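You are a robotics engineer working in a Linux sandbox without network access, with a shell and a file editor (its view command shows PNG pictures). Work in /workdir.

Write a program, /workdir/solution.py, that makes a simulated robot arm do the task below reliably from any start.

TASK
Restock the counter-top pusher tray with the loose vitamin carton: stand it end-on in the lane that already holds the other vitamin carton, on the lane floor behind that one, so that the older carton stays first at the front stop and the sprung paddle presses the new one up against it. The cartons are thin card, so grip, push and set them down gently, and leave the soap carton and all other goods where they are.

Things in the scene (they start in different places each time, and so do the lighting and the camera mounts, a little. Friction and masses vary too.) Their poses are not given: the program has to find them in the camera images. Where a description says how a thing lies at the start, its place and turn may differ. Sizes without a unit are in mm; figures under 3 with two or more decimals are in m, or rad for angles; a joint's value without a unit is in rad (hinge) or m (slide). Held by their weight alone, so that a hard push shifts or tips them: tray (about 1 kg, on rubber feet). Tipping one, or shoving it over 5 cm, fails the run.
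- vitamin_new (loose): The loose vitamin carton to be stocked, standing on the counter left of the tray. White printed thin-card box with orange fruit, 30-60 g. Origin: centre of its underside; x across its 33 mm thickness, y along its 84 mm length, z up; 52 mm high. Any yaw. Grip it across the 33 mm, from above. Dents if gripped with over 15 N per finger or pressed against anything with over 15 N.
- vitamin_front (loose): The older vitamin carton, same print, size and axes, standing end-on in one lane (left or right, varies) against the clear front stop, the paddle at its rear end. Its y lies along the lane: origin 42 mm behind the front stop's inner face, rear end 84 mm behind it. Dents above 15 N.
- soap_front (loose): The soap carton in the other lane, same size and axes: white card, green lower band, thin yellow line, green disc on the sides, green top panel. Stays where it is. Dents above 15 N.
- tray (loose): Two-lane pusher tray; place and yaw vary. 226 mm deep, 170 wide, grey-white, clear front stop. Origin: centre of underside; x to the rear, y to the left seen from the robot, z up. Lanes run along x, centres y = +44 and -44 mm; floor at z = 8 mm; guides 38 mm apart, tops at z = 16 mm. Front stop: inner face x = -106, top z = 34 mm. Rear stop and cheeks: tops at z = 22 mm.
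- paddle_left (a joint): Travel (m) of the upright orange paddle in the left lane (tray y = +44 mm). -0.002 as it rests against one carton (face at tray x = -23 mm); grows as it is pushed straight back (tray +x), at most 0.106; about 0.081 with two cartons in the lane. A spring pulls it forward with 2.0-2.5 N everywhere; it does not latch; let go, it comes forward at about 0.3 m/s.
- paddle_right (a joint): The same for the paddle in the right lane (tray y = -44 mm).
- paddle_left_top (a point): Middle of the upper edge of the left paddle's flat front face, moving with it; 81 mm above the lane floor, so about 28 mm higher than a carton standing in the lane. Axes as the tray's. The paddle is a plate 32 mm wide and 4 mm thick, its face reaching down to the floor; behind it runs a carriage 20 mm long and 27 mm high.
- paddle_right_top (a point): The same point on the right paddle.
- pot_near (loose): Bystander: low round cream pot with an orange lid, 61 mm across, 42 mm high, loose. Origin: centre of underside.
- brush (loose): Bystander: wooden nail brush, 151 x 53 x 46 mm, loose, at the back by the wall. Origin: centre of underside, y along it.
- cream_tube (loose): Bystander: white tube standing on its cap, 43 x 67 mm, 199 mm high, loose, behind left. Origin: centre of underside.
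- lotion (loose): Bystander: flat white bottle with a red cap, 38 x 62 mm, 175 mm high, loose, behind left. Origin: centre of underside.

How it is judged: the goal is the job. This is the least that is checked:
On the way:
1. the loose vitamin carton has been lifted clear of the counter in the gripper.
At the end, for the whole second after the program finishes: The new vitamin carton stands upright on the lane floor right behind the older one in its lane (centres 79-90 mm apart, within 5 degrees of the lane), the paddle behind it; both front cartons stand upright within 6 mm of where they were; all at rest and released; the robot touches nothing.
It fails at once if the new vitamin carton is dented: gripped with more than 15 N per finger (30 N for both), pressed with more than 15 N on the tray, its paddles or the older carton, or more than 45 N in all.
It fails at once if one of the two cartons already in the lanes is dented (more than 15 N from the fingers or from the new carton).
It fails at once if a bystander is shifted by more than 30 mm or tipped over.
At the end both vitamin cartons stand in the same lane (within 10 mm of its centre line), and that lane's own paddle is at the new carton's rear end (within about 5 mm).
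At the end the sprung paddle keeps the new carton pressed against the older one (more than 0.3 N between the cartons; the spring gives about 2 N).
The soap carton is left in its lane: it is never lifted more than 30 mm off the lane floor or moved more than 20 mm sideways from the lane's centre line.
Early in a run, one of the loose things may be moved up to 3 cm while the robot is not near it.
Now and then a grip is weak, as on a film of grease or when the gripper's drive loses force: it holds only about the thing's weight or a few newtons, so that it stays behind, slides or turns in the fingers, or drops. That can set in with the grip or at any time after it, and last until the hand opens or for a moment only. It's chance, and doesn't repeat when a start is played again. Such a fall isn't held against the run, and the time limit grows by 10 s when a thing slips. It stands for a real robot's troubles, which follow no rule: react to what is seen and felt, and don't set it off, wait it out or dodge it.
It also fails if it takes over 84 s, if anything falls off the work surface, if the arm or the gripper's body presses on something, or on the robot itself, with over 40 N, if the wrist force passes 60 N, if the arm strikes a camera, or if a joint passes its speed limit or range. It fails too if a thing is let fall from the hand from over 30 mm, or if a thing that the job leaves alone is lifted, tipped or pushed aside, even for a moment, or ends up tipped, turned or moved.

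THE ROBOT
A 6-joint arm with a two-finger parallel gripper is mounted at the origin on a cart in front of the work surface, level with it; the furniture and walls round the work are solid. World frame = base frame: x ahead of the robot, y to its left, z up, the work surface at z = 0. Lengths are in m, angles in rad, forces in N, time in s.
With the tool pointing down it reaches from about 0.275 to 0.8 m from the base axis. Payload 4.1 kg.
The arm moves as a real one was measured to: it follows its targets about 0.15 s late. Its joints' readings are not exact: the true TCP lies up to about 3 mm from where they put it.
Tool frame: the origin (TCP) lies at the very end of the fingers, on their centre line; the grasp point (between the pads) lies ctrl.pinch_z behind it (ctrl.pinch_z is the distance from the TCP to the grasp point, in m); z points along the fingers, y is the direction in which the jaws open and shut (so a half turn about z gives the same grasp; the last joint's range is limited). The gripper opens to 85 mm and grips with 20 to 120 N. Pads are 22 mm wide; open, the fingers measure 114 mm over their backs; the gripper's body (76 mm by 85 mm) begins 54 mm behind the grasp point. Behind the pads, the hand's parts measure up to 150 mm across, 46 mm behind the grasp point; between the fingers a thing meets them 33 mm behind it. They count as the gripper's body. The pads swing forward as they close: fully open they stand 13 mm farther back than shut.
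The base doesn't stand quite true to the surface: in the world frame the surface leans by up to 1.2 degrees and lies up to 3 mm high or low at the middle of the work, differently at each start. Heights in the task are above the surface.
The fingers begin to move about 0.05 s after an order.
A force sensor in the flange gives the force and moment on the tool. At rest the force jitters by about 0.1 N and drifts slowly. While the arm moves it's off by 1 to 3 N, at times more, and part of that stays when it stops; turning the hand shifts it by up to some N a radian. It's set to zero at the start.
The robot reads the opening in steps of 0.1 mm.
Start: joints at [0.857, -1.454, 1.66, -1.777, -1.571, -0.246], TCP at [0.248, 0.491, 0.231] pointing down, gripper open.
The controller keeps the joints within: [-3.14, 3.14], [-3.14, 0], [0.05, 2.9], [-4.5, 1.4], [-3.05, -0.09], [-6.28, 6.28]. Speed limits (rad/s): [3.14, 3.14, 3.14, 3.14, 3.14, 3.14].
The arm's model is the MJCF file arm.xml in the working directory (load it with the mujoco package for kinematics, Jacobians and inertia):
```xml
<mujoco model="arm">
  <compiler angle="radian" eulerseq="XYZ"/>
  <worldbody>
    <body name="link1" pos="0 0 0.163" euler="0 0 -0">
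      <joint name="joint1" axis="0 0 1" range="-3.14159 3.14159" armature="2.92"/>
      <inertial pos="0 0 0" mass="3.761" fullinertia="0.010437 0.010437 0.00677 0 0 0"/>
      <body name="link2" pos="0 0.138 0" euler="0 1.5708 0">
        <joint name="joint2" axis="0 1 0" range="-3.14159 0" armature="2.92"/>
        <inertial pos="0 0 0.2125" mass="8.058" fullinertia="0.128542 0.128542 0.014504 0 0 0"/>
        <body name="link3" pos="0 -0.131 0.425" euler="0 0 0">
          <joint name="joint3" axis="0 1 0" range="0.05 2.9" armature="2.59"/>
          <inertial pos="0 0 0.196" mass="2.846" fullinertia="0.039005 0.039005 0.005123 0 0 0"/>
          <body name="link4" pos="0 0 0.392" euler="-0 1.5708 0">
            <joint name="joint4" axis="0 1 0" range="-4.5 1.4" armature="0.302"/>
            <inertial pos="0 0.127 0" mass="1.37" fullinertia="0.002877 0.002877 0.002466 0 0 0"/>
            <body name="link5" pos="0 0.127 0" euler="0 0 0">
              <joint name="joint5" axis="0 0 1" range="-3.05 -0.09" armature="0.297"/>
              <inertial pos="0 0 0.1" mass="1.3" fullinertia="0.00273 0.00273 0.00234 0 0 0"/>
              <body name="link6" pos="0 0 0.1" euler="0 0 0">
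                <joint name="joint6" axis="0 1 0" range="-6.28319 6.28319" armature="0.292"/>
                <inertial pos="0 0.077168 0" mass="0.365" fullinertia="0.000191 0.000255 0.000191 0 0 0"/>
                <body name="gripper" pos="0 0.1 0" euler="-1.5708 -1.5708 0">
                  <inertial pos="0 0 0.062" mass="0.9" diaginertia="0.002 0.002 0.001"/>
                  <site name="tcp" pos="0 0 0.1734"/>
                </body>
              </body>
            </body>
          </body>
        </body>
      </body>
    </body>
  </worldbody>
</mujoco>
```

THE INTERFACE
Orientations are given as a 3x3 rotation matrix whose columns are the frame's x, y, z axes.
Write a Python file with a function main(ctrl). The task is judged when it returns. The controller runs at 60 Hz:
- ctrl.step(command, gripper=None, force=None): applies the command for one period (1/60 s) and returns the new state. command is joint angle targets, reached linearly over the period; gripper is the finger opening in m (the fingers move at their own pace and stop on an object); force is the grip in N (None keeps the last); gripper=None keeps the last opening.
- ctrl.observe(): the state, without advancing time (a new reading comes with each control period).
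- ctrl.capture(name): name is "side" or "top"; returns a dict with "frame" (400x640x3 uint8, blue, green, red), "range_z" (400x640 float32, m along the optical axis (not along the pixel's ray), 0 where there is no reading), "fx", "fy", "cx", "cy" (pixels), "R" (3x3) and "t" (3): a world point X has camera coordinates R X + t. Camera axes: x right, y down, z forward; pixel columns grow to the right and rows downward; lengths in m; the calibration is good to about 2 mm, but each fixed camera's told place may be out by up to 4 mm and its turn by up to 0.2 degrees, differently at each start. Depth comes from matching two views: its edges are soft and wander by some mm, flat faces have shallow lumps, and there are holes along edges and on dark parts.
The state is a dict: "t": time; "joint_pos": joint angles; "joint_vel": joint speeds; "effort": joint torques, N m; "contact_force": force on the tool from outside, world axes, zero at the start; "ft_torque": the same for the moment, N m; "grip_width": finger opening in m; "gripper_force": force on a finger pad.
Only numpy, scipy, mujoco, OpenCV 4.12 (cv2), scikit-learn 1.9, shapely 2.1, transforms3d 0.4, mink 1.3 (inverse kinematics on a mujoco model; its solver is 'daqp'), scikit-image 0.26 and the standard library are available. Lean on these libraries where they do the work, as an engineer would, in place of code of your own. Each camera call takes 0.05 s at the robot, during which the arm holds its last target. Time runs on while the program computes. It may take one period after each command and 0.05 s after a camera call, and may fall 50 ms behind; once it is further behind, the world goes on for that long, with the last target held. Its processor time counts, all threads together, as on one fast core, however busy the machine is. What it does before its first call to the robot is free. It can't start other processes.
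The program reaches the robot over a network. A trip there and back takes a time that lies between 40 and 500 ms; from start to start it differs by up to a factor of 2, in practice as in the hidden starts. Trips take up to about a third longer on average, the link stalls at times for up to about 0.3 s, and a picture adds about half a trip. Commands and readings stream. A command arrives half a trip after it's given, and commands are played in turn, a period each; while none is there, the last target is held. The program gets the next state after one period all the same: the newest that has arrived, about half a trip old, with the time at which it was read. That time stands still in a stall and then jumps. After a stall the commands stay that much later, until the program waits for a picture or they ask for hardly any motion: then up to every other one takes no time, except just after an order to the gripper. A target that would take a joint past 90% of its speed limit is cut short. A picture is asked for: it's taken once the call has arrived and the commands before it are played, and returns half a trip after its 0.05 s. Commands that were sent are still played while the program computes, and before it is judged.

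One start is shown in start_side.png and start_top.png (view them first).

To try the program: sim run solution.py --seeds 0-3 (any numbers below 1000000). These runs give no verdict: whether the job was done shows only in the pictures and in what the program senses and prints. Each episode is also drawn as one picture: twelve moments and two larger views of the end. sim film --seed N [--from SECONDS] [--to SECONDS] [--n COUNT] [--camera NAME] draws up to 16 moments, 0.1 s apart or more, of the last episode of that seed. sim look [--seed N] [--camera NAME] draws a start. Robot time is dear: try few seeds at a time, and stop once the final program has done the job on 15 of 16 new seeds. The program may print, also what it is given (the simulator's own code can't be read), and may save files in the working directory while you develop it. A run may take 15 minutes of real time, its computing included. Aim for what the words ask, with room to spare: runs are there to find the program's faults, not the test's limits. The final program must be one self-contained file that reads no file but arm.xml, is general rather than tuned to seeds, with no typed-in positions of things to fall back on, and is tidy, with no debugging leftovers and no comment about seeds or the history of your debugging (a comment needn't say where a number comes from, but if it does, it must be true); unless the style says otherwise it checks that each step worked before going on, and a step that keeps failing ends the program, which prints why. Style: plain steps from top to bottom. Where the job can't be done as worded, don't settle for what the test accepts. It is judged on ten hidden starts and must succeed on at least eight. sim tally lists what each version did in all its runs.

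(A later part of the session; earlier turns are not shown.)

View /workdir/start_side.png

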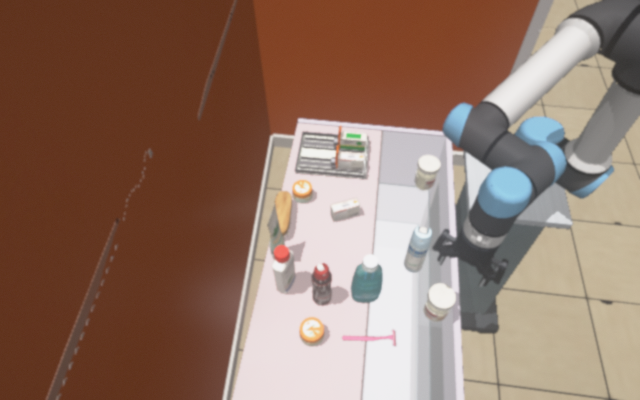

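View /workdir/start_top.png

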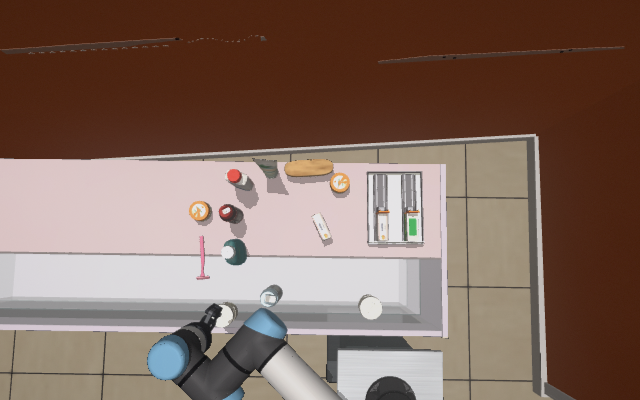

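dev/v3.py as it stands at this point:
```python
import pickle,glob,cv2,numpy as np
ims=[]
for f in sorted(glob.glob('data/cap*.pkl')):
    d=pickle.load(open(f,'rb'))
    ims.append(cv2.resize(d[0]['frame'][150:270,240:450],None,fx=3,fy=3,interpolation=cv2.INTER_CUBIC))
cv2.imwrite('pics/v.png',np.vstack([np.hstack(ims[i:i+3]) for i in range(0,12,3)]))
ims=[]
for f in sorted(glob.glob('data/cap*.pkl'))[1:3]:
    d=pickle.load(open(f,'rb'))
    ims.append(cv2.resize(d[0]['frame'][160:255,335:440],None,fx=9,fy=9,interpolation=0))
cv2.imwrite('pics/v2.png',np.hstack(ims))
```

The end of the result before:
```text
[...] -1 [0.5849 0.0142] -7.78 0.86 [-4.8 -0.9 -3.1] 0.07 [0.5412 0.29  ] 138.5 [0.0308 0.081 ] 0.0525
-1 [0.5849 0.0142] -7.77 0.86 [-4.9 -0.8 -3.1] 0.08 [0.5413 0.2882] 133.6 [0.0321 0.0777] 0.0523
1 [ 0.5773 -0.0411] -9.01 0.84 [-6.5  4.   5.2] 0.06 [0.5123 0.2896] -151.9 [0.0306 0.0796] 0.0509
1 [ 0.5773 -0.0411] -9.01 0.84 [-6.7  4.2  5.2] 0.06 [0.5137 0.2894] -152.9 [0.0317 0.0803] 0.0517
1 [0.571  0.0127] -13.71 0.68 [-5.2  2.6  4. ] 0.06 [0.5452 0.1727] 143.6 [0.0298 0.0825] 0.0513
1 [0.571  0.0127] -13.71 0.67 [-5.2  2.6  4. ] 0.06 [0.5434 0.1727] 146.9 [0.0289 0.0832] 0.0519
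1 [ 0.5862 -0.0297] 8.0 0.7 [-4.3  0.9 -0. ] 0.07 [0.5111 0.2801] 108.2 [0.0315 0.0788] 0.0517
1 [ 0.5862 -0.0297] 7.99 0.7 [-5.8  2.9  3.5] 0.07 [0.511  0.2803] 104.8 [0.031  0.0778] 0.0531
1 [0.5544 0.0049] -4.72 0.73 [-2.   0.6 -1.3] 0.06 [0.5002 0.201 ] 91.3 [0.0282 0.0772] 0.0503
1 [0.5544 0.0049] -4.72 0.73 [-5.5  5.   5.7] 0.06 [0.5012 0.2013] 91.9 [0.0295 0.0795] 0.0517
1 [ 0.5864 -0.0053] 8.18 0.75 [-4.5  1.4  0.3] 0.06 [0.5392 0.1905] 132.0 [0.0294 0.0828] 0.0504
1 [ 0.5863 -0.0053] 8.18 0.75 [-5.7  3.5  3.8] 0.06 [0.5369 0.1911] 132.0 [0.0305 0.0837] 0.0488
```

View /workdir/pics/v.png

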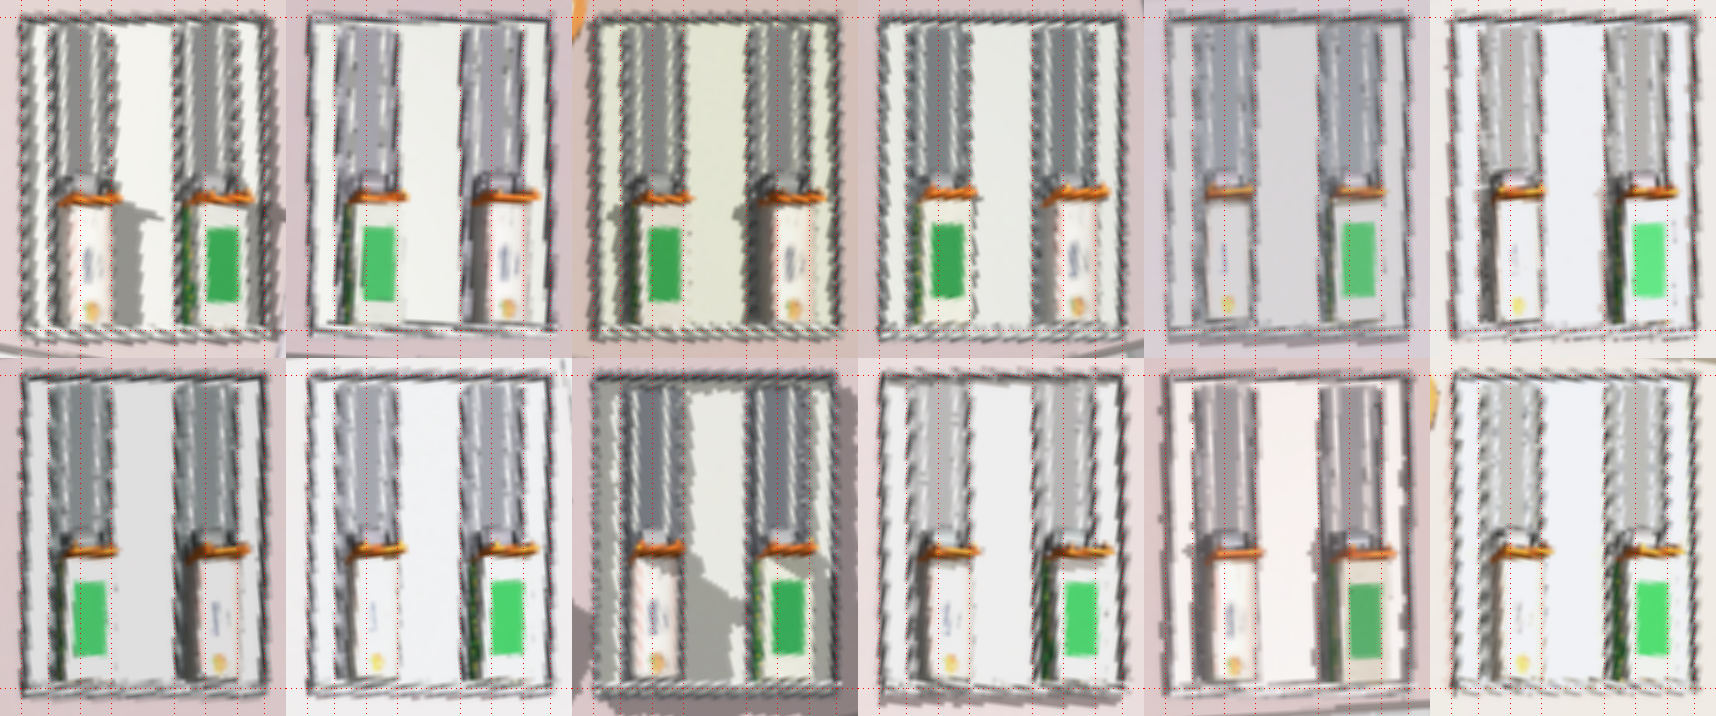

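```bash
cd /workdir; cat dev/per.py > dev/exp1.py; cat >> dev/exp1.py <<'E'
import mujoco, mink, pickle, time
DOWN=np.diag([1.,-1,-1,1])
class Arm:
    def __init__(s,ctrl):
        s.ctrl=ctrl; s.model=mujoco.MjModel.from_xml_path('arm.xml'); s.cfg=mink.Configuration(s.model); s.meas=mink.Configuration(s.model)
        s.task=mink.FrameTask('tcp','site',1.,1.); s.state=ctrl.observe(); s.cfg.update(s.state['joint_pos']); s.F=np.eye(4); s.log=[]; s.tag=''
        s.g=.085
    def fk(s,cfg): return np.linalg.inv(s.F)@cfg.get_transform_frame_to_world('tcp','site').as_matrix()
    def step(s,T=None):
        if T is not None:
            s.task.set_target(mink.SE3.from_matrix(s.F@T))
            for _ in range(2): s.cfg.integrate_inplace(mink.solve_ik(s.cfg,[s.task],1.,'daqp',damping=1e-8),1.)
        s.state=s.ctrl.step(s.cfg.q,s.g,20.); s.meas.update(s.state['joint_pos'])
        s.log.append((s.tag,s.fk(s.cfg),s.fk(s.meas),s.state))
    def wait(s,t):
        for _ in range(int(t*60)): s.step()
    def move(s,T,dur,stop=None,lin=False):
        A=s.fk(s.cfg); rv=Rot.from_matrix(T[:3,:3]@A[:3,:3].T).as_rotvec(); n=int(dur*60)
        for u in np.arange(1,n+1)/n:
            k=u if lin else u**3*(10-15*u+6*u*u); M=np.eye(4); M[:3,:3]=Rot.from_rotvec(rv*k).as_matrix()@A[:3,:3]; M[:3,3]=A[:3,3]+k*(T[:3,3]-A[:3,3]); s.step(M)
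            if stop and stop(): return True
    def jaws(s,w,dur):
        for g in np.linspace(s.g,w,int(dur*60)): s.g=g; s.step()
def main(ctrl):
    a=Arm(ctrl); caps=[]
    def cap(tag):
        a.wait(.3); cs=[ctrl.capture(n) for n in ('top','side')]; a.step(); caps.append((tag,cs,a.fk(a.meas))); return cs
    cs=cap('start'); ks=[fit_plane(c) for c in cs]; a.F=counter_frame(np.mean(ks,0))
    v=View(cs[0],ks[0]); _,T,side=coarse_tray(v); T,_,_=fine_tray(v,T); _,p,yaw,_,_=find_loose(v,T)
    ty=np.arctan2(T[1,0],T[0,0]); yaw=ty+(yaw-ty+np.pi/2)%np.pi-np.pi/2
    A=a.fk(a.cfg); print(A.round(3)); FL=DOWN if A[0,0]>0 else pose([0,0],np.pi)@DOWN
    a.move(pose([0,0,.04])@A,.6)
    a.move(pose([*p,.27],yaw)@FL,1.8); a.move(pose([*p,.10],yaw)@FL,1.2); cap('over')
    a.move(pose([*p,.019],yaw)@FL,1.2); a.tag='close'; a.jaws(.045,.5); a.jaws(.02,1.); a.wait(.5); cap('gripped')
    a.tag='lift'; a.move(pose([*p,.025],yaw)@FL,.6); a.wait(.6)
    f0=a.state['contact_force'][2]; a.tag='press'
    a.move(pose([*p,.012],yaw)@FL,4,lambda:a.state['contact_force'][2]-f0>3,True); a.wait(.6)
    a.tag='carry'; a.move(pose([*p,.019+.11],yaw)@FL,1.2); cap('lifted')
    L=lambda x,z:T@pose([x,side*.044,z+.019])@FL
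    a.move(L(-.08,.11),2); cap('high'); a.move(L(-.08,.068),.8); cap('low')
    a.tag='push'; a.move(L(.034,.068),2.5); cap('pushed'); a.tag='lower'; a.move(L(.034,.023),1.2); cap('lowered')
    f0=a.state['contact_force'][2]; a.tag='down'
    a.move(L(.034,.002),4,lambda:a.state['contact_force'][2]-f0>2.5,True); a.wait(.5); cap('down')
    z=a.fk(a.cfg)[2,3]-.019; print('z',z)
    if z<.012:
        a.tag='fwd'; a.move(L(.034,z+.002),.4); a.wait(.4); a.move(L(.018,z+.002),3,None,True) if 0 else None
    a.tag='open'; a.jaws(.05,1); a.wait(.5); a.move(L(.034,.12),1.2); a.move(L(-.2,.2),1.2); cap('end')
    pickle.dump(dict(caps=caps,log=a.log,ks=ks,T=T,side=side,p=p,yaw=yaw),open(f'data/exp_{p[0]:.3f}.pkl','wb'))
E
sim run dev/exp1.py --seeds 0-2; ls data pics
```

```text
seed 0: ran (39.92 s, 0.12 s of it while the program computed)
  peaks (forces smoothed over 0.04 s; joint_speed as a share of its limit): {'wrist_N': 26.49, 'joint_speed': 0.31}
  printed:
    [[ 0.451  0.893 -0.003  0.249]
     [ 0.893 -0.451 -0.01   0.493]
     [-0.01   0.002 -1.     0.23 ]
     [ 0.     0.     0.     1.   ]]
    z 0.003750000000000156
seed 1: ran (36.97 s, 0.11 s of it while the program computed)
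  peaks (forces smoothed over 0.04 s; joint_speed as a share of its limit): {'wrist_N': 24.12, 'joint_speed': 0.63}
  printed:
    [[ 0.451  0.892  0.012  0.245]
     [ 0.893 -0.451  0.001  0.491]
     [ 0.006  0.01  -1.     0.23 ]
     [ 0.     0.     0.     1.   ]]
    z 0.013812499999999884
seed 2: ran (38.09 s, 0.19 s of it while the program computed)
  peaks (forces smoothed over 0.04 s; joint_speed as a share of its limit): {'wrist_N': 34.69, 'joint_speed': 0.31}
  printed:
    [[ 0.451  0.893 -0.01   0.25 ]
     [ 0.892 -0.451 -0.015  0.495]
     [-0.018 -0.002 -1.     0.236]
     [ 0.     0.     0.     1.   ]]
    z 0.005325000000000142
seed 0 drawn, picture: /workdir/pics/film_15_0.png
seed 1 drawn, picture: /workdir/pics/film_15_1.png
seed 2 drawn, picture: /workdir/pics/film_15_2.png
3 run
data:
cap00_0.pkl
cap01_0.pkl
cap02_0.pkl
cap03_0.pkl
cap04_51294.pkl
cap05_51347.pkl
cap06_51400.pkl
cap07_51550.pkl
cap08_57250.pkl
cap09_57734.pkl
cap10_57774.pkl
cap11_58501.pkl
exp_0.483.pkl
exp_0.486.pkl
exp_0.575.pkl

pics:
film_15_0.png
film_15_1.png
film_15_2.png
v.png
v2.png
```

```bash
cd /workdir; cat > dev/l1.py <<'E'
import pickle,sys,numpy as np,cv2,glob
np.set_printoptions(precision=2,suppress=True,linewidth=200)
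rows=[]
for f in sorted(glob.glob('data/exp_*')):
    d=pickle.load(open(f,'rb')); print(f); Ti=np.linalg.inv(d['T'])
    for i,(tag,C,M,s) in enumerate(d['log']):
        if (tag in('press','down') and i%8==0) or (tag in('close','push','lift','lower') and i%15==0 and '483' in f):
            print(tag,round(s['t'],2),(Ti@C)[:3,3]*1e3,((Ti@M)[:3,3]-(Ti@C)[:3,3])*1e3,s['contact_force'],s['ft_torque'],round(s['grip_width']*1e3,1),round(s['gripper_force'],1))
    r=[];r2=[]
    for tag,cs,M in d['caps'][1:]:
        for c,rr in zip(cs,(r,r2)):
            q=c['R']@M[:3,3]+c['t']; u=int(q[0]/q[2]*c['fx']+c['cx']); v=int(q[1]/q[2]*c['fy']+c['cy'])
            im=cv2.resize(c['frame'][v-36:v+36,u-36:u+36],None,fx=3,fy=3,interpolation=cv2.INTER_CUBIC); cv2.putText(im,tag,(3,12),0,.5,(0,0,255)); rr.append(im)
    rows+=[np.hstack(r),np.hstack(r2)]
cv2.imwrite('pics/v.png',np.vstack(rows))
E
python dev/l1.py
```

View /workdir/pics/v.png

View /workdir/pics/film_15_0.png

```text
data/exp_0.483.pkl
close 6.83 [-35.24 301.67  19.  ] [-0.01 -0.01  6.02] [0.48 0.3  0.67] [-0.03  0.    0.  ] 85.0 0.0
close 7.07 [-35.24 301.67  19.  ] [-0.04 -0.01  0.31] [ 0.12 -0.18  0.11] [-0.02 -0.01  0.01] 79.3 0.0
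close 7.33 [-35.24 301.67  19.  ] [-0. -0.  0.] [-0.3   0.25  0.45] [-0.03  0.02  0.01] 58.1 0.0
close 7.57 [-35.24 301.67  19.  ] [ 0.03 -0.    0.02] [-0.35  0.36  0.69] [-0.03 -0.07 -0.01] 43.3 0.2
close 7.83 [-35.24 301.67  19.  ] [ 0.03 -0.01  0.02] [-0.52  0.63  0.06] [-0.01  0.01 -0.  ] 36.7 0.0
close 8.07 [-35.24 301.67  19.  ] [0.12 0.01 0.15] [-0.44  0.05  2.74] [-0.04  0.12  0.01] 32.9 19.6
close 8.32 [-35.24 301.67  19.  ] [0.12 0.01 0.15] [-0.16  0.07  2.4 ] [-0.03  0.1   0.01] 32.9 19.6
close 8.57 [-35.24 301.67  19.  ] [0.12 0.01 0.15] [-0.07  0.    2.48] [-0.02  0.13  0.02] 32.9 19.6
close 8.82 [-35.24 301.67  19.  ] [0.12 0.01 0.15] [0.05 0.01 2.38] [-0.05  0.12 -0.01] 32.9 19.6
lift 9.71 [-35.24 301.67  19.  ] [0.12 0.01 0.15] [-0.21 -0.04  2.34] [-0.03  0.11  0.01] 32.9 19.6
lift 9.96 [-35.24 301.67  21.38] [ 0.12  0.01 -2.23] [-0.25  0.03  2.1 ] [-0.02  0.11  0.  ] 32.9 19.5
lift 10.2 [-35.24 301.67  24.87] [-0.05 -0.01 -4.71] [ 0.12 -0.05 -0.46] [-0.03  0.02  0.01] 32.9 19.7
lift 10.45 [-35.24 301.67  25.  ] [-0.01 -0.01 -1.1 ] [ 0.29  0.24 -0.81] [-0.02  0.03  0.01] 32.9 19.7
lift 10.69 [-35.24 301.67  25.  ] [-0.02 -0.   -0.08] [ 0.64  0.14 -0.3 ] [-0.03  0.04  0.  ] 32.9 19.7
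press 11.03 [-35.24 301.67  24.57] [-0.03 -0.01  0.39] [ 0.51  0.18 -0.54] [-0.03  0.02  0.  ] 32.9 19.7
press 11.15 [-35.24 301.67  24.13] [-0.03 -0.    0.82] [ 0.5  -0.03 -1.38] [-0.03  0.03 -0.01] 32.9 19.7
press 11.29 [-35.24 301.67  23.7 ] [-0.03  0.    0.98] [ 0.36  0.27 -0.18] [-0.04  0.01 -0.  ] 32.9 19.7
press 11.43 [-35.24 301.67  23.27] [-0.03  0.    1.01] [-0.2  -0.08 -0.24] [-0.04  0.01 -0.  ] 32.9 19.7
press 11.56 [-35.24 301.67  22.83] [-0.03 -0.    1.01] [ 0.01 -0.01 -0.56] [-0.03  0.02  0.01] 32.9 19.7
press 11.68 [-35.24 301.67  22.4 ] [-0.03 -0.    1.04] [ 0.18 -0.41 -0.88] [-0.03  0.02 -0.  ] 32.9 19.7
press 11.82 [-35.24 301.67  21.97] [-0.03 -0.    1.01] [ 0.54 -0.23 -0.05] [-0.01  0.02  0.  ] 32.9 19.7
press 11.95 [-35.24 301.67  21.53] [-0.04 -0.    1.04] [ 0.65 -0.03  0.37] [-0.03  0.02  0.01] 32.9 19.7
press 12.08 [-35.24 301.67  21.1 ] [-0.03 -0.    1.04] [ 0.81 -0.16 -0.15] [-0.03  0.02 -0.02] 32.9 19.7
press 12.22 [-35.24 301.67  20.67] [-0.03  0.    1.04] [ 0.89  0.05 -0.08] [-0.03  0.03  0.  ] 32.9 19.7
press 12.35 [-35.24 301.67  20.23] [-0.04  0.    1.03] [ 1.22 -0.13 -0.4 ] [-0.03  0.03  0.  ] 32.9 19.7
press 12.49 [-35.24 301.67  19.8 ] [-0.03  0.    1.01] [ 0.74 -0.41 -0.59] [-0.03  0.02  0.01] 32.9 19.7
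press 12.62 [-35.24 301.67  19.37] [-0.03  0.    1.06] [ 0.61  0.12 -0.33] [-0.04 -0.   -0.01] 32.9 19.7
press 12.75 [-35.24 301.67  18.93] [-0.03  0.    1.07] [ 0.46  0.05 -0.36] [-0.03  0.02 -0.01] 32.9 19.7
press 12.88 [-35.24 301.67  18.5 ] [-0.03 -0.    1.09] [-0.11 -0.08 -0.15] [-0.02  0.02 -0.01] 32.9 19.7
press 13.02 [-35.24 301.67  18.07] [-0.02 -0.    1.08] [-0.51 -0.65  2.51] [-0.09  0.22  0.01] 32.9 19.9
press 13.15 [-35.24 301.67  18.07] [0.22 0.01 1.  ] [-1.89 -1.    9.02] [-0.26  0.76  0.02] 32.9 20.6
press 13.28 [-35.24 301.67  18.07] [0.44 0.02 0.93] [-3.45 -1.23 15.09] [-0.42  1.18  0.05] 32.9 21.3
press 13.43 [-35.24 301.67  18.07] [0.57 0.02 0.91] [-4.11 -2.04 16.62] [-0.47  1.35  0.06] 32.9 21.6
press 13.56 [-35.24 301.67  18.07] [0.57 0.02 0.91] [-4.3  -2.18 16.79] [-0.5   1.4   0.06] 32.9 21.6
push 20.65 [-79.84  44.    87.  ] [-0.19  0.01 -0.03] [-2.21 -1.86 -1.11] [-0.01  0.   -0.03] 32.9 19.7
push 20.91 [-76.78  44.    87.  ] [-3.18  0.02 -0.03] [-2.25 -1.69 -0.78] [ 0.01  0.02 -0.05] 32.9 19.7
push 21.16 [-67.79  44.    87.  ] [-10.18   0.01  -0.02] [-2.18 -1.54 -0.9 ] [-0.01  0.03 -0.03] 32.9 19.7
push 21.4 [-52.6  44.   87. ] [-19.02   0.04  -0.16] [-4.55 -1.91 -0.83] [-0.05  0.72  0.02] 32.9 19.7
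push 21.64 [-32.92  44.    87.  ] [-26.26   0.09  -0.2 ] [-5.07 -1.58 -0.96] [0.04 0.83 0.05] 32.9 19.7
push 21.9 [-11.69  44.    87.  ] [-28.75   0.08  -0.23] [-4.7  -2.11 -0.58] [-0.01  0.86  0.05] 32.9 19.8
push 22.15 [ 7.78 44.   87.  ] [-27.35   0.07  -0.24] [-5.73 -1.25 -0.16] [-0.04  0.87  0.05] 32.9 19.8
push 22.41 [22.6 44.  87. ] [-21.26   0.07  -0.27] [-4.88 -2.74 -0.94] [-0.02  0.86  0.04] 32.9 19.8
push 22.65 [31.15 44.   87.  ] [-13.82   0.08  -0.29] [-5.23 -1.39 -0.9 ] [-0.05  0.85  0.04] 32.9 19.8
push 22.91 [33.89 44.   87.  ] [-5.49  0.11 -0.29] [-4.81 -1.53 -0.89] [0.03 0.81 0.06] 32.9 19.7
push 23.15 [34. 44. 87.] [-1.27  0.11 -0.33] [-8.44 -2.55  1.32] [-0.11  1.67  0.1 ] 32.9 19.6
lower 24.04 [34.   44.   86.93] [-0.52  0.01 -0.22] [-8.22 -2.58  0.9 ] [-0.27  1.5   0.05] 32.9 19.9
lower 24.28 [34.   44.   81.66] [-0.52  0.02  5.03] [-8.02 -2.71  0.94] [-0.25  1.5   0.07] 32.9 19.9
lower 24.54 [34.   44.   66.84] [-0.5  -0.01 17.85] [-8.11 -2.84  2.49] [-0.26  1.74  0.07] 32.9 19.9
lower 24.79 [34.   44.   50.54] [-0.51 -0.   23.72] [-7.04 -2.92  1.18] [-0.25  1.48  0.07] 32.9 19.9
lower 25.04 [34.   44.   42.52] [-0.5 -0.  15.3] [-7.92 -1.86  0.62] [-0.27  1.57  0.08] 32.9 19.9
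lower 25.3 [34. 44. 42.] [-0.57  0.02  3.05] [-7.57 -2.21  0.1 ] [-0.28  1.52  0.05] 32.9 19.9
down 26.26 [34.   44.   41.39] [-0.58  0.01  0.32] [-8.24 -2.97  1.89] [-0.29  1.72  0.09] 32.9 19.9
down 26.39 [34.   44.   40.69] [-0.58  0.    1.01] [-8.61 -3.15  2.07] [-0.3   1.76  0.07] 32.9 19.9
down 26.52 [34.   44.   39.99] [-0.59  0.    1.36] [-8.34 -3.18  1.16] [-0.31  1.72  0.08] 32.9 19.9
down 26.66 [34.   44.   39.29] [-0.6   0.    1.38] [-8.74 -3.68  1.44] [-0.29  1.73  0.08] 32.9 19.9
down 26.79 [34.   44.   38.59] [-0.55  0.01  1.41] [-8.08 -3.61  1.69] [-0.29  1.54  0.06] 32.9 19.9
down 26.92 [34.   44.   37.89] [-0.53  0.01  1.46] [-8.11 -3.25  1.73] [-0.29  1.55  0.07] 32.9 19.9
down 27.05 [34.   44.   37.19] [-0.54  0.01  1.46] [-7.77 -3.28  1.22] [-0.28  1.57  0.06] 32.9 19.9
down 27.18 [34.   44.   36.49] [-0.55  0.01  1.45] [-7.84 -2.68  1.27] [-0.28  1.59  0.07] 32.9 19.9
down 27.31 [34.   44.   35.79] [-0.55  0.    1.5 ] [-8.08 -2.76  1.7 ] [-0.29  1.59  0.08] 32.9 19.9
down 27.45 [34.   44.   35.09] [-0.56  0.01  1.45] [-8.05 -3.14  1.36] [-0.3   1.62  0.06] 32.9 19.9
down 27.58 [34.   44.   34.39] [-0.56  0.01  1.45] [-7.98 -3.12  0.93] [-0.29  1.63  0.07] 32.9 19.9
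down 27.73 [34.   44.   33.69] [-0.57  0.01  1.4 ] [-7.97 -2.61  1.87] [-0.29  1.66  0.08] 32.9 19.9
down 27.85 [34.   44.   32.99] [-0.58  0.    1.44] [-8.13 -3.11  1.56] [-0.31  1.66  0.07] 32.9 19.9
down 27.99 [34.   44.   32.29] [-0.58  0.01  1.39] [-7.84 -2.25  1.31] [-0.3   1.68  0.07] 32.9 19.9
down 28.11 [34.   44.   31.59] [-0.59  0.01  1.48] [-7.87 -2.55  1.54] [-0.31  1.7   0.09] 32.9 19.9
down 28.26 [34.   44.   30.89] [-0.6   0.01  1.38] [-8.08 -2.83  1.54] [-0.31  1.7   0.09] 32.9 19.9
down 28.36 [34.   44.   30.19] [-0.6   0.01  1.56] [-8.25 -2.77  1.45] [-0.32  1.72  0.09] 32.9 19.9
down 28.52 [34.   44.   29.49] [-0.55  0.    1.46] [-6.74 -3.18  1.1 ] [-0.29  1.53  0.08] 32.9 19.9
down 28.66 [34.   44.   28.79] [-0.55  0.01  1.61] [-6.79 -3.47  1.35] [-0.29  1.56  0.08] 32.9 19.9
down 28.79 [34.   44.   28.09] [-0.55  0.01  1.7 ] [-6.88 -2.9   2.01] [-0.28  1.59  0.1 ] 32.9 19.9
down 28.92 [34.   44.   27.39] [-0.55  0.01  1.76] [-7.42 -2.72  1.51] [-0.3   1.59  0.09] 32.9 19.9
down 29.05 [34.   44.   26.69] [-0.56  0.01  1.75] [-7.44 -2.9   1.52] [-0.3   1.6   0.08] 32.9 19.9
down 29.18 [34.   44.   25.99] [-0.57  0.01  1.79] [-7.88 -3.27  1.58] [-0.29  1.62  0.08] 32.9 19.9
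down 29.32 [34.   44.   25.29] [-0.58  0.01  1.75] [-8.09 -3.18  1.05] [-0.28  1.62  0.07] 32.9 19.9
down 29.46 [34.   44.   24.59] [-0.58  0.01  1.7 ] [-8.3  -2.87  1.62] [-0.32  1.63  0.07] 32.9 19.9
down 29.59 [34.   44.   24.33] [-0.47 -0.02  1.61] [-13.84  -2.15  13.06] [-0.11  3.06  0.13] 32.9 20.5
down 29.73 [34.   44.   24.33] [-0.36 -0.06  1.44] [-20.43  -1.32  23.54] [0.08 4.63 0.18] 32.9 21.3
down 29.86 [34.   44.   24.33] [-0.18 -0.14  1.21] [-21.09  -2.11  26.2 ] [0.05 4.78 0.09] 32.9 18.7
down 29.98 [34.   44.   24.33] [-0.16 -0.15  1.18] [-22.18  -1.88  27.95] [0.13 5.13 0.06] 32.9 18.9
down 30.12 [34.   44.   24.33] [-0.16 -0.15  1.17] [-22.73  -1.93  28.39] [0.13 5.17 0.07] 32.9 18.9
down 30.26 [34.   44.   24.33] [-0.16 -0.15  1.18] [-22.54  -1.58  28.2 ] [0.14 5.19 0.07] 32.9 18.9
data/exp_0.486.pkl
press 11.38 [-168.42  340.71   24.57] [-0.03 -0.02  0.39] [ 6.66 -6.23 -1.66] [-0.22 -0.23 -0.07] 32.8 20.4
press 11.52 [-168.42  340.71   24.13] [-0.03 -0.02  0.82] [ 6.72 -5.8  -1.22] [-0.22 -0.21 -0.09] 32.8 20.4
press 11.65 [-168.42  340.71   23.7 ] [-0.03 -0.02  1.07] [ 6.7  -5.56 -0.92] [-0.22 -0.22 -0.08] 32.8 20.4
press 11.77 [-168.42  340.71   23.27] [-0.03 -0.02  1.17] [ 6.94 -6.17 -1.2 ] [-0.23 -0.22 -0.09] 32.8 20.4
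press 11.9 [-168.42  340.71   22.83] [-0.03 -0.02  1.18] [ 7.69 -6.07 -1.38] [-0.24 -0.26 -0.09] 32.8 20.4
press 12.04 [-168.42  340.71   22.4 ] [-0.04 -0.03  1.15] [ 7.27 -6.12 -1.12] [-0.23 -0.24 -0.08] 32.8 20.4
press 12.18 [-168.42  340.71   21.97] [-0.03 -0.02  1.13] [ 7.23 -5.79 -1.19] [-0.24 -0.25 -0.09] 32.8 20.4
press 12.32 [-168.42  340.71   21.53] [-0.03 -0.02  1.14] [ 7.03 -5.5  -1.14] [-0.23 -0.24 -0.08] 32.8 20.4
press 12.45 [-168.42  340.71   21.1 ] [-0.03 -0.02  1.13] [ 6.6  -5.73 -0.63] [-0.2  -0.22 -0.07] 32.8 20.4
press 12.58 [-168.42  340.71   20.67] [-0.03 -0.03  1.14] [ 7.45 -5.49 -0.68] [-0.21 -0.25 -0.08] 32.8 20.4
press 12.7 [-168.42  340.71   20.23] [-0.03 -0.02  1.21] [ 7.36 -5.5  -0.75] [-0.22 -0.24 -0.08] 32.8 20.4
press 12.85 [-168.42  340.71   19.8 ] [-0.03 -0.02  1.16] [ 7.2  -5.59 -0.47] [-0.2  -0.24 -0.09] 32.8 20.4
press 12.97 [-168.42  340.71   19.37] [-0.03 -0.02  1.19] [ 7.5  -5.97 -0.51] [-0.22 -0.25 -0.1 ] 32.8 20.4
press 13.12 [-168.42  340.71   18.93] [-0.03 -0.02  1.16] [ 7.46 -5.88 -0.36] [-0.21 -0.25 -0.09] 32.8 20.4
press 13.26 [-168.42  340.71   18.5 ] [-0.03 -0.03  1.13] [ 7.24 -6.26 -0.64] [-0.23 -0.24 -0.07] 32.8 20.4
press 13.38 [-168.42  340.71   18.07] [-0.04 -0.03  1.16] [ 6.81 -6.1  -0.71] [-0.22 -0.23 -0.09] 32.8 20.4
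press 13.52 [-168.42  340.71   17.9 ] [0.05 0.03 1.02] [ 5.91 -5.78  2.35] [-0.3  -0.11 -0.08] 32.8 20.7
press 13.65 [-168.42  340.71   17.9 ] [0.11 0.05 0.66] [ 6.4  -6.28  1.71] [-0.32 -0.2  -0.1 ] 32.8 20.9
press 13.78 [-168.42  340.71   17.9 ] [0.11 0.05 0.29] [ 7.01 -5.95  1.95] [-0.31 -0.23 -0.07] 32.8 21.2
press 13.91 [-168.42  340.71   17.9 ] [0.12 0.06 0.19] [ 6.85 -6.13  2.38] [-0.3  -0.21 -0.09] 32.8 21.3
down 27.47 [ 34.   -44.    41.65] [-0.22  0.01  0.22] [ 4.58 -8.69  0.08] [-0.23  0.32 -0.14] 32.8 20.9
down 27.61 [ 34.   -44.    40.95] [-0.22  0.01  0.92] [ 4.45 -8.82  0.05] [-0.22  0.33 -0.13] 32.8 20.9
down 27.73 [ 34.   -44.    40.25] [-0.22  0.01  1.56] [ 4.62 -8.57  0.01] [-0.22  0.32 -0.14] 32.8 20.9
down 27.88 [ 34.   -44.    39.55] [-0.22  0.01  1.74] [ 4.41 -8.42  0.25] [-0.21  0.33 -0.12] 32.8 20.9
down 28.02 [ 34.   -44.    38.85] [-0.23  0.01  1.73] [ 4.36 -8.02  0.05] [-0.2   0.35 -0.12] 32.8 20.9
down 28.15 [ 34.   -44.    38.15] [-0.23  0.01  1.77] [ 5.06 -8.19 -0.4 ] [-0.19  0.33 -0.13] 32.8 20.9
down 28.28 [ 34.   -44.    37.45] [-0.24  0.01  1.76] [ 4.33 -8.01  0.34] [-0.21  0.33 -0.14] 32.8 20.9
down 28.4 [ 34.   -44.    36.75] [-0.23  0.01  1.86] [ 5.21 -8.07  0.46] [-0.17  0.31 -0.14] 32.8 20.9
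down 28.42 [ 34.   -44.    36.05] [-0.23  0.01  2.47] [ 4.72 -7.85  0.69] [-0.19  0.3  -0.14] 32.8 20.9
down 28.68 [ 34.   -44.    35.35] [-0.23  0.01  1.88] [ 5.47 -7.72 -0.02] [-0.17  0.29 -0.13] 32.8 20.9
down 28.81 [ 34.   -44.    34.65] [-0.23  0.01  2.43] [ 5.61 -7.32  0.44] [-0.16  0.3  -0.11] 32.8 20.9
down 28.94 [ 34.   -44.    33.95] [-0.22  0.01  2.92] [ 5.76 -7.77  0.69] [-0.18  0.31 -0.14] 32.8 20.9
down 29.07 [ 34.   -44.    33.25] [-0.23  0.01  3.06] [ 5.3  -8.42  0.39] [-0.17  0.31 -0.13] 32.8 20.9
down 29.2 [ 34.   -44.    32.55] [-0.23  0.02  3.08] [ 5.17 -8.63  0.42] [-0.21  0.31 -0.14] 32.8 20.9
down 29.35 [ 34.   -44.    31.85] [-0.23  0.02  3.  ] [ 5.23 -8.04  0.91] [-0.2   0.3  -0.12] 32.8 20.9
down 29.48 [ 34.   -44.    31.15] [-0.23  0.02  3.04] [ 5.52 -8.24 -0.22] [-0.22  0.31 -0.14] 32.8 20.9
down 29.61 [ 34.   -44.    30.45] [-0.23  0.02  3.04] [ 5.   -7.84 -0.54] [-0.19  0.34 -0.14] 32.8 20.9
down 29.74 [ 34.   -44.    29.75] [-0.24  0.02  3.03] [ 5.73 -7.63 -0.11] [-0.2   0.31 -0.14] 32.8 20.9
down 29.88 [ 34.   -44.    29.05] [-0.24  0.02  3.04] [ 4.85 -7.12  0.09] [-0.17  0.33 -0.11] 32.8 20.9
down 30.0 [ 34.   -44.    28.35] [-0.23  0.01  3.08] [ 4.92 -7.79 -0.04] [-0.18  0.33 -0.12] 32.8 20.9
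down 30.13 [ 34.   -44.    27.65] [-0.23  0.01  3.08] [ 4.9 -8.   0.3] [-0.19  0.31 -0.13] 32.8 20.9
down 30.15 [ 34.   -44.    26.95] [-0.24  0.01  3.69] [ 5.   -8.24  0.64] [-0.18  0.31 -0.12] 32.8 20.9
down 30.42 [ 34.   -44.    26.25] [-0.23  0.01  3.  ] [ 5.76 -8.19  0.05] [-0.2   0.3  -0.14] 32.8 20.9
down 30.54 [ 34.   -44.    25.55] [-0.23  0.01  3.04] [ 5.52 -8.31  0.38] [-0.2   0.31 -0.13] 32.8 20.9
down 30.68 [ 34.   -44.    24.85] [-0.23  0.01  3.  ] [ 5.03 -8.16  0.67] [-0.18  0.32 -0.13] 32.8 20.9
down 30.82 [ 34.   -44.    24.15] [-0.23  0.01  2.99] [ 5.09 -8.22  0.83] [-0.19  0.29 -0.12] 32.8 20.9
down 30.94 [ 34.   -44.    23.45] [-0.24  0.02  3.04] [ 4.45 -8.64  1.01] [-0.19  0.33 -0.14] 32.8 20.9
down 31.07 [ 34.   -44.    22.75] [-0.21  0.01  3.07] [ 3.84 -8.34  3.53] [-0.17  0.48 -0.13] 32.8 21.2
down 31.21 [ 34.   -44.    22.75] [ 0.1  -0.01  2.83] [ 2.47 -7.61  9.36] [-0.05  0.75 -0.13] 32.8 22.0
down 31.33 [ 34.   -44.    22.75] [ 0.37 -0.03  2.63] [ 0.94 -6.92 15.9 ] [ 0.07  1.12 -0.12] 32.8 22.8
down 31.48 [ 34.   -44.    22.75] [ 0.63 -0.05  2.25] [ 0.32 -6.74 18.55] [ 0.12  1.1  -0.11] 32.8 23.3
down 31.61 [ 34.   -44.    22.75] [ 0.7  -0.07  1.76] [-0.43 -5.8  20.78] [ 0.27  1.31 -0.1 ] 32.8 23.6
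down 31.74 [ 34.   -44.    22.75] [ 0.84 -0.07  1.68] [-2.   -6.32 24.27] [ 0.26  1.63 -0.11] 32.8 24.0
down 31.88 [ 34.   -44.    22.75] [ 0.84 -0.08  1.68] [-2.15 -6.41 24.86] [ 0.29  1.71 -0.12] 32.8 24.1
data/exp_0.575.pkl
press 11.4 [ 65.7  283.24  24.57] [-0.03  0.    0.39] [-9.3   6.69 -0.56] [ 0.05  0.04 -0.15] 34.2 18.9
press 11.53 [ 65.7  283.24  24.13] [-0.03 -0.    0.82] [-9.2   6.49 -0.76] [ 0.05  0.04 -0.14] 34.2 18.9
press 11.67 [ 65.7  283.24  23.7 ] [-0.03 -0.    1.08] [-9.45  6.09 -1.23] [ 0.06  0.03 -0.14] 34.2 18.9
press 11.8 [ 65.7  283.24  23.27] [-0.03 -0.    1.13] [-9.81  6.2  -1.12] [ 0.07  0.03 -0.15] 34.2 18.9
press 11.93 [ 65.7  283.24  22.83] [-0.04  0.    1.13] [-9.49  5.93 -0.71] [ 0.05  0.04 -0.15] 34.2 18.9
press 12.07 [ 65.7  283.24  22.4 ] [-0.03  0.01  1.16] [-9.41  5.36 -0.48] [ 0.03  0.04 -0.17] 34.2 18.9
press 12.2 [ 65.7  283.24  21.97] [-0.03  0.    1.16] [-9.5   6.38 -0.91] [ 0.06  0.03 -0.16] 34.2 18.9
press 12.33 [ 65.7  283.24  21.53] [-0.03 -0.    1.16] [-9.61  5.8   0.  ] [ 0.04  0.03 -0.16] 34.2 18.9
press 12.45 [ 65.7  283.24  21.1 ] [-0.04 -0.    1.21] [-9.84  6.    0.39] [ 0.03  0.04 -0.15] 34.2 18.9
press 12.6 [ 65.7  283.24  20.67] [-0.04 -0.    1.16] [-10.04   6.49   0.69] [ 0.02  0.02 -0.18] 34.2 18.9
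press 12.72 [ 65.7  283.24  20.23] [-0.03 -0.    1.21] [-10.39   6.68   0.62] [ 0.04  0.04 -0.17] 34.2 18.9
press 12.87 [ 65.7  283.24  19.8 ] [-0.04 -0.01  1.16] [-10.1    6.75   0.12] [ 0.02  0.03 -0.16] 34.2 18.9
press 13.0 [ 65.7  283.24  19.37] [-0.03  0.    1.16] [-9.69  5.97  0.18] [ 0.03  0.03 -0.17] 34.2 18.9
press 13.13 [ 65.7  283.24  18.93] [-0.04  0.    1.16] [-9.9   6.07  0.62] [ 0.03  0.03 -0.19] 34.2 18.9
press 13.27 [ 65.7  283.24  18.5 ] [-0.04 -0.    1.16] [-9.7   6.92  0.04] [ 0.05  0.04 -0.17] 34.2 18.9
press 13.4 [ 65.7  283.24  18.07] [-0.02 -0.    1.17] [-9.71  6.35  1.08] [ 0.01  0.04 -0.17] 34.2 18.9
press 13.53 [ 65.7  283.24  17.96] [0.14 0.03 1.15] [-10.17   6.52   5.02] [-0.04  0.33 -0.16] 34.2 19.1
press 13.67 [ 65.7  283.24  17.96] [0.36 0.05 1.07] [-10.43   6.25   9.22] [-0.06  0.53 -0.17] 34.2 19.4
press 13.8 [ 65.7  283.24  17.96] [0.52 0.07 1.03] [-10.86   6.48  11.  ] [-0.07  0.63 -0.17] 34.2 19.5
press 13.92 [ 65.7  283.24  17.96] [0.57 0.08 1.02] [-11.1    6.74  11.21] [-0.06  0.64 -0.19] 34.2 19.5
down 27.21 [ 34.   -44.    41.56] [-0.47 -0.01  0.21] [-9.96 -2.48  0.61] [-0.3   1.36 -0.06] 34.2 18.7
down 27.34 [ 34.   -44.    40.86] [-0.47 -0.02  0.9 ] [-9.66 -1.94  1.16] [-0.31  1.37 -0.07] 34.2 18.7
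down 27.48 [ 34.   -44.    40.16] [-0.46 -0.02  1.49] [-9.84 -2.21  1.1 ] [-0.31  1.37 -0.08] 34.2 18.7
down 27.6 [ 34.   -44.    39.46] [-0.46 -0.02  1.69] [-9.94 -2.26  1.04] [-0.32  1.36 -0.07] 34.2 18.7
down 27.74 [ 34.   -44.    38.76] [-0.47 -0.03  1.69] [-10.3   -2.1    1.92] [-0.31  1.35 -0.07] 34.2 18.7
down 27.88 [ 34.   -44.    38.06] [-0.48 -0.02  1.71] [-10.21  -1.63   0.77] [-0.32  1.37 -0.07] 34.2 18.7
down 28.01 [ 34.   -44.    37.36] [-0.48 -0.02  1.71] [-9.87 -1.73  1.42] [-0.34  1.39 -0.06] 34.2 18.7
down 28.14 [ 34.   -44.    36.66] [-0.43 -0.02  1.73] [-8.96 -2.01  1.03] [-0.3   1.24 -0.06] 34.2 18.7
down 28.27 [ 34.   -44.    35.96] [-0.43 -0.02  1.73] [-9.06 -2.38  0.85] [-0.29  1.23 -0.08] 34.2 18.7
down 28.41 [ 34.   -44.    35.26] [-0.44 -0.02  1.73] [-8.98 -2.36  0.7 ] [-0.29  1.25 -0.08] 34.2 18.7
down 28.54 [ 34.   -44.    34.56] [-0.44 -0.02  1.73] [-9.79 -2.79  0.95] [-0.31  1.26 -0.07] 34.2 18.7
down 28.68 [ 34.   -44.    33.86] [-0.44 -0.01  1.72] [-9.62 -2.1   0.63] [-0.31  1.28 -0.06] 34.2 18.7
down 28.81 [ 34.   -44.    33.16] [-0.45 -0.02  1.72] [-9.29 -2.51  0.87] [-0.3   1.29 -0.07] 34.2 18.7
down 28.94 [ 34.   -44.    32.81] [-0.35 -0.09  1.67] [-12.87  -1.65   8.56] [-0.16  2.22 -0.04] 34.2 19.4
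down 29.06 [ 34.   -44.    32.81] [-0.18 -0.15  1.51] [-13.96  -1.04  13.58] [0.03 2.44 0.04] 34.2 17.7
down 29.21 [ 34.   -44.    32.81] [ 0.06 -0.23  1.3 ] [-15.49  -1.28  19.05] [0.1  2.9  0.02] 34.1 17.8
down 29.32 [ 34.   -44.    32.81] [ 0.15 -0.25  1.25] [-16.8   -1.04  20.14] [0.25 3.07 0.09] 33.9 17.4
down 29.48 [ 34.   -44.    32.81] [ 0.15 -0.24  1.23] [-17.28  -0.63  20.79] [0.25 3.12 0.08] 33.9 17.4
down 29.61 [ 34.   -44.    32.81] [ 0.16 -0.24  1.24] [-16.93  -0.83  21.25] [0.25 3.12 0.1 ] 33.9 17.4
```

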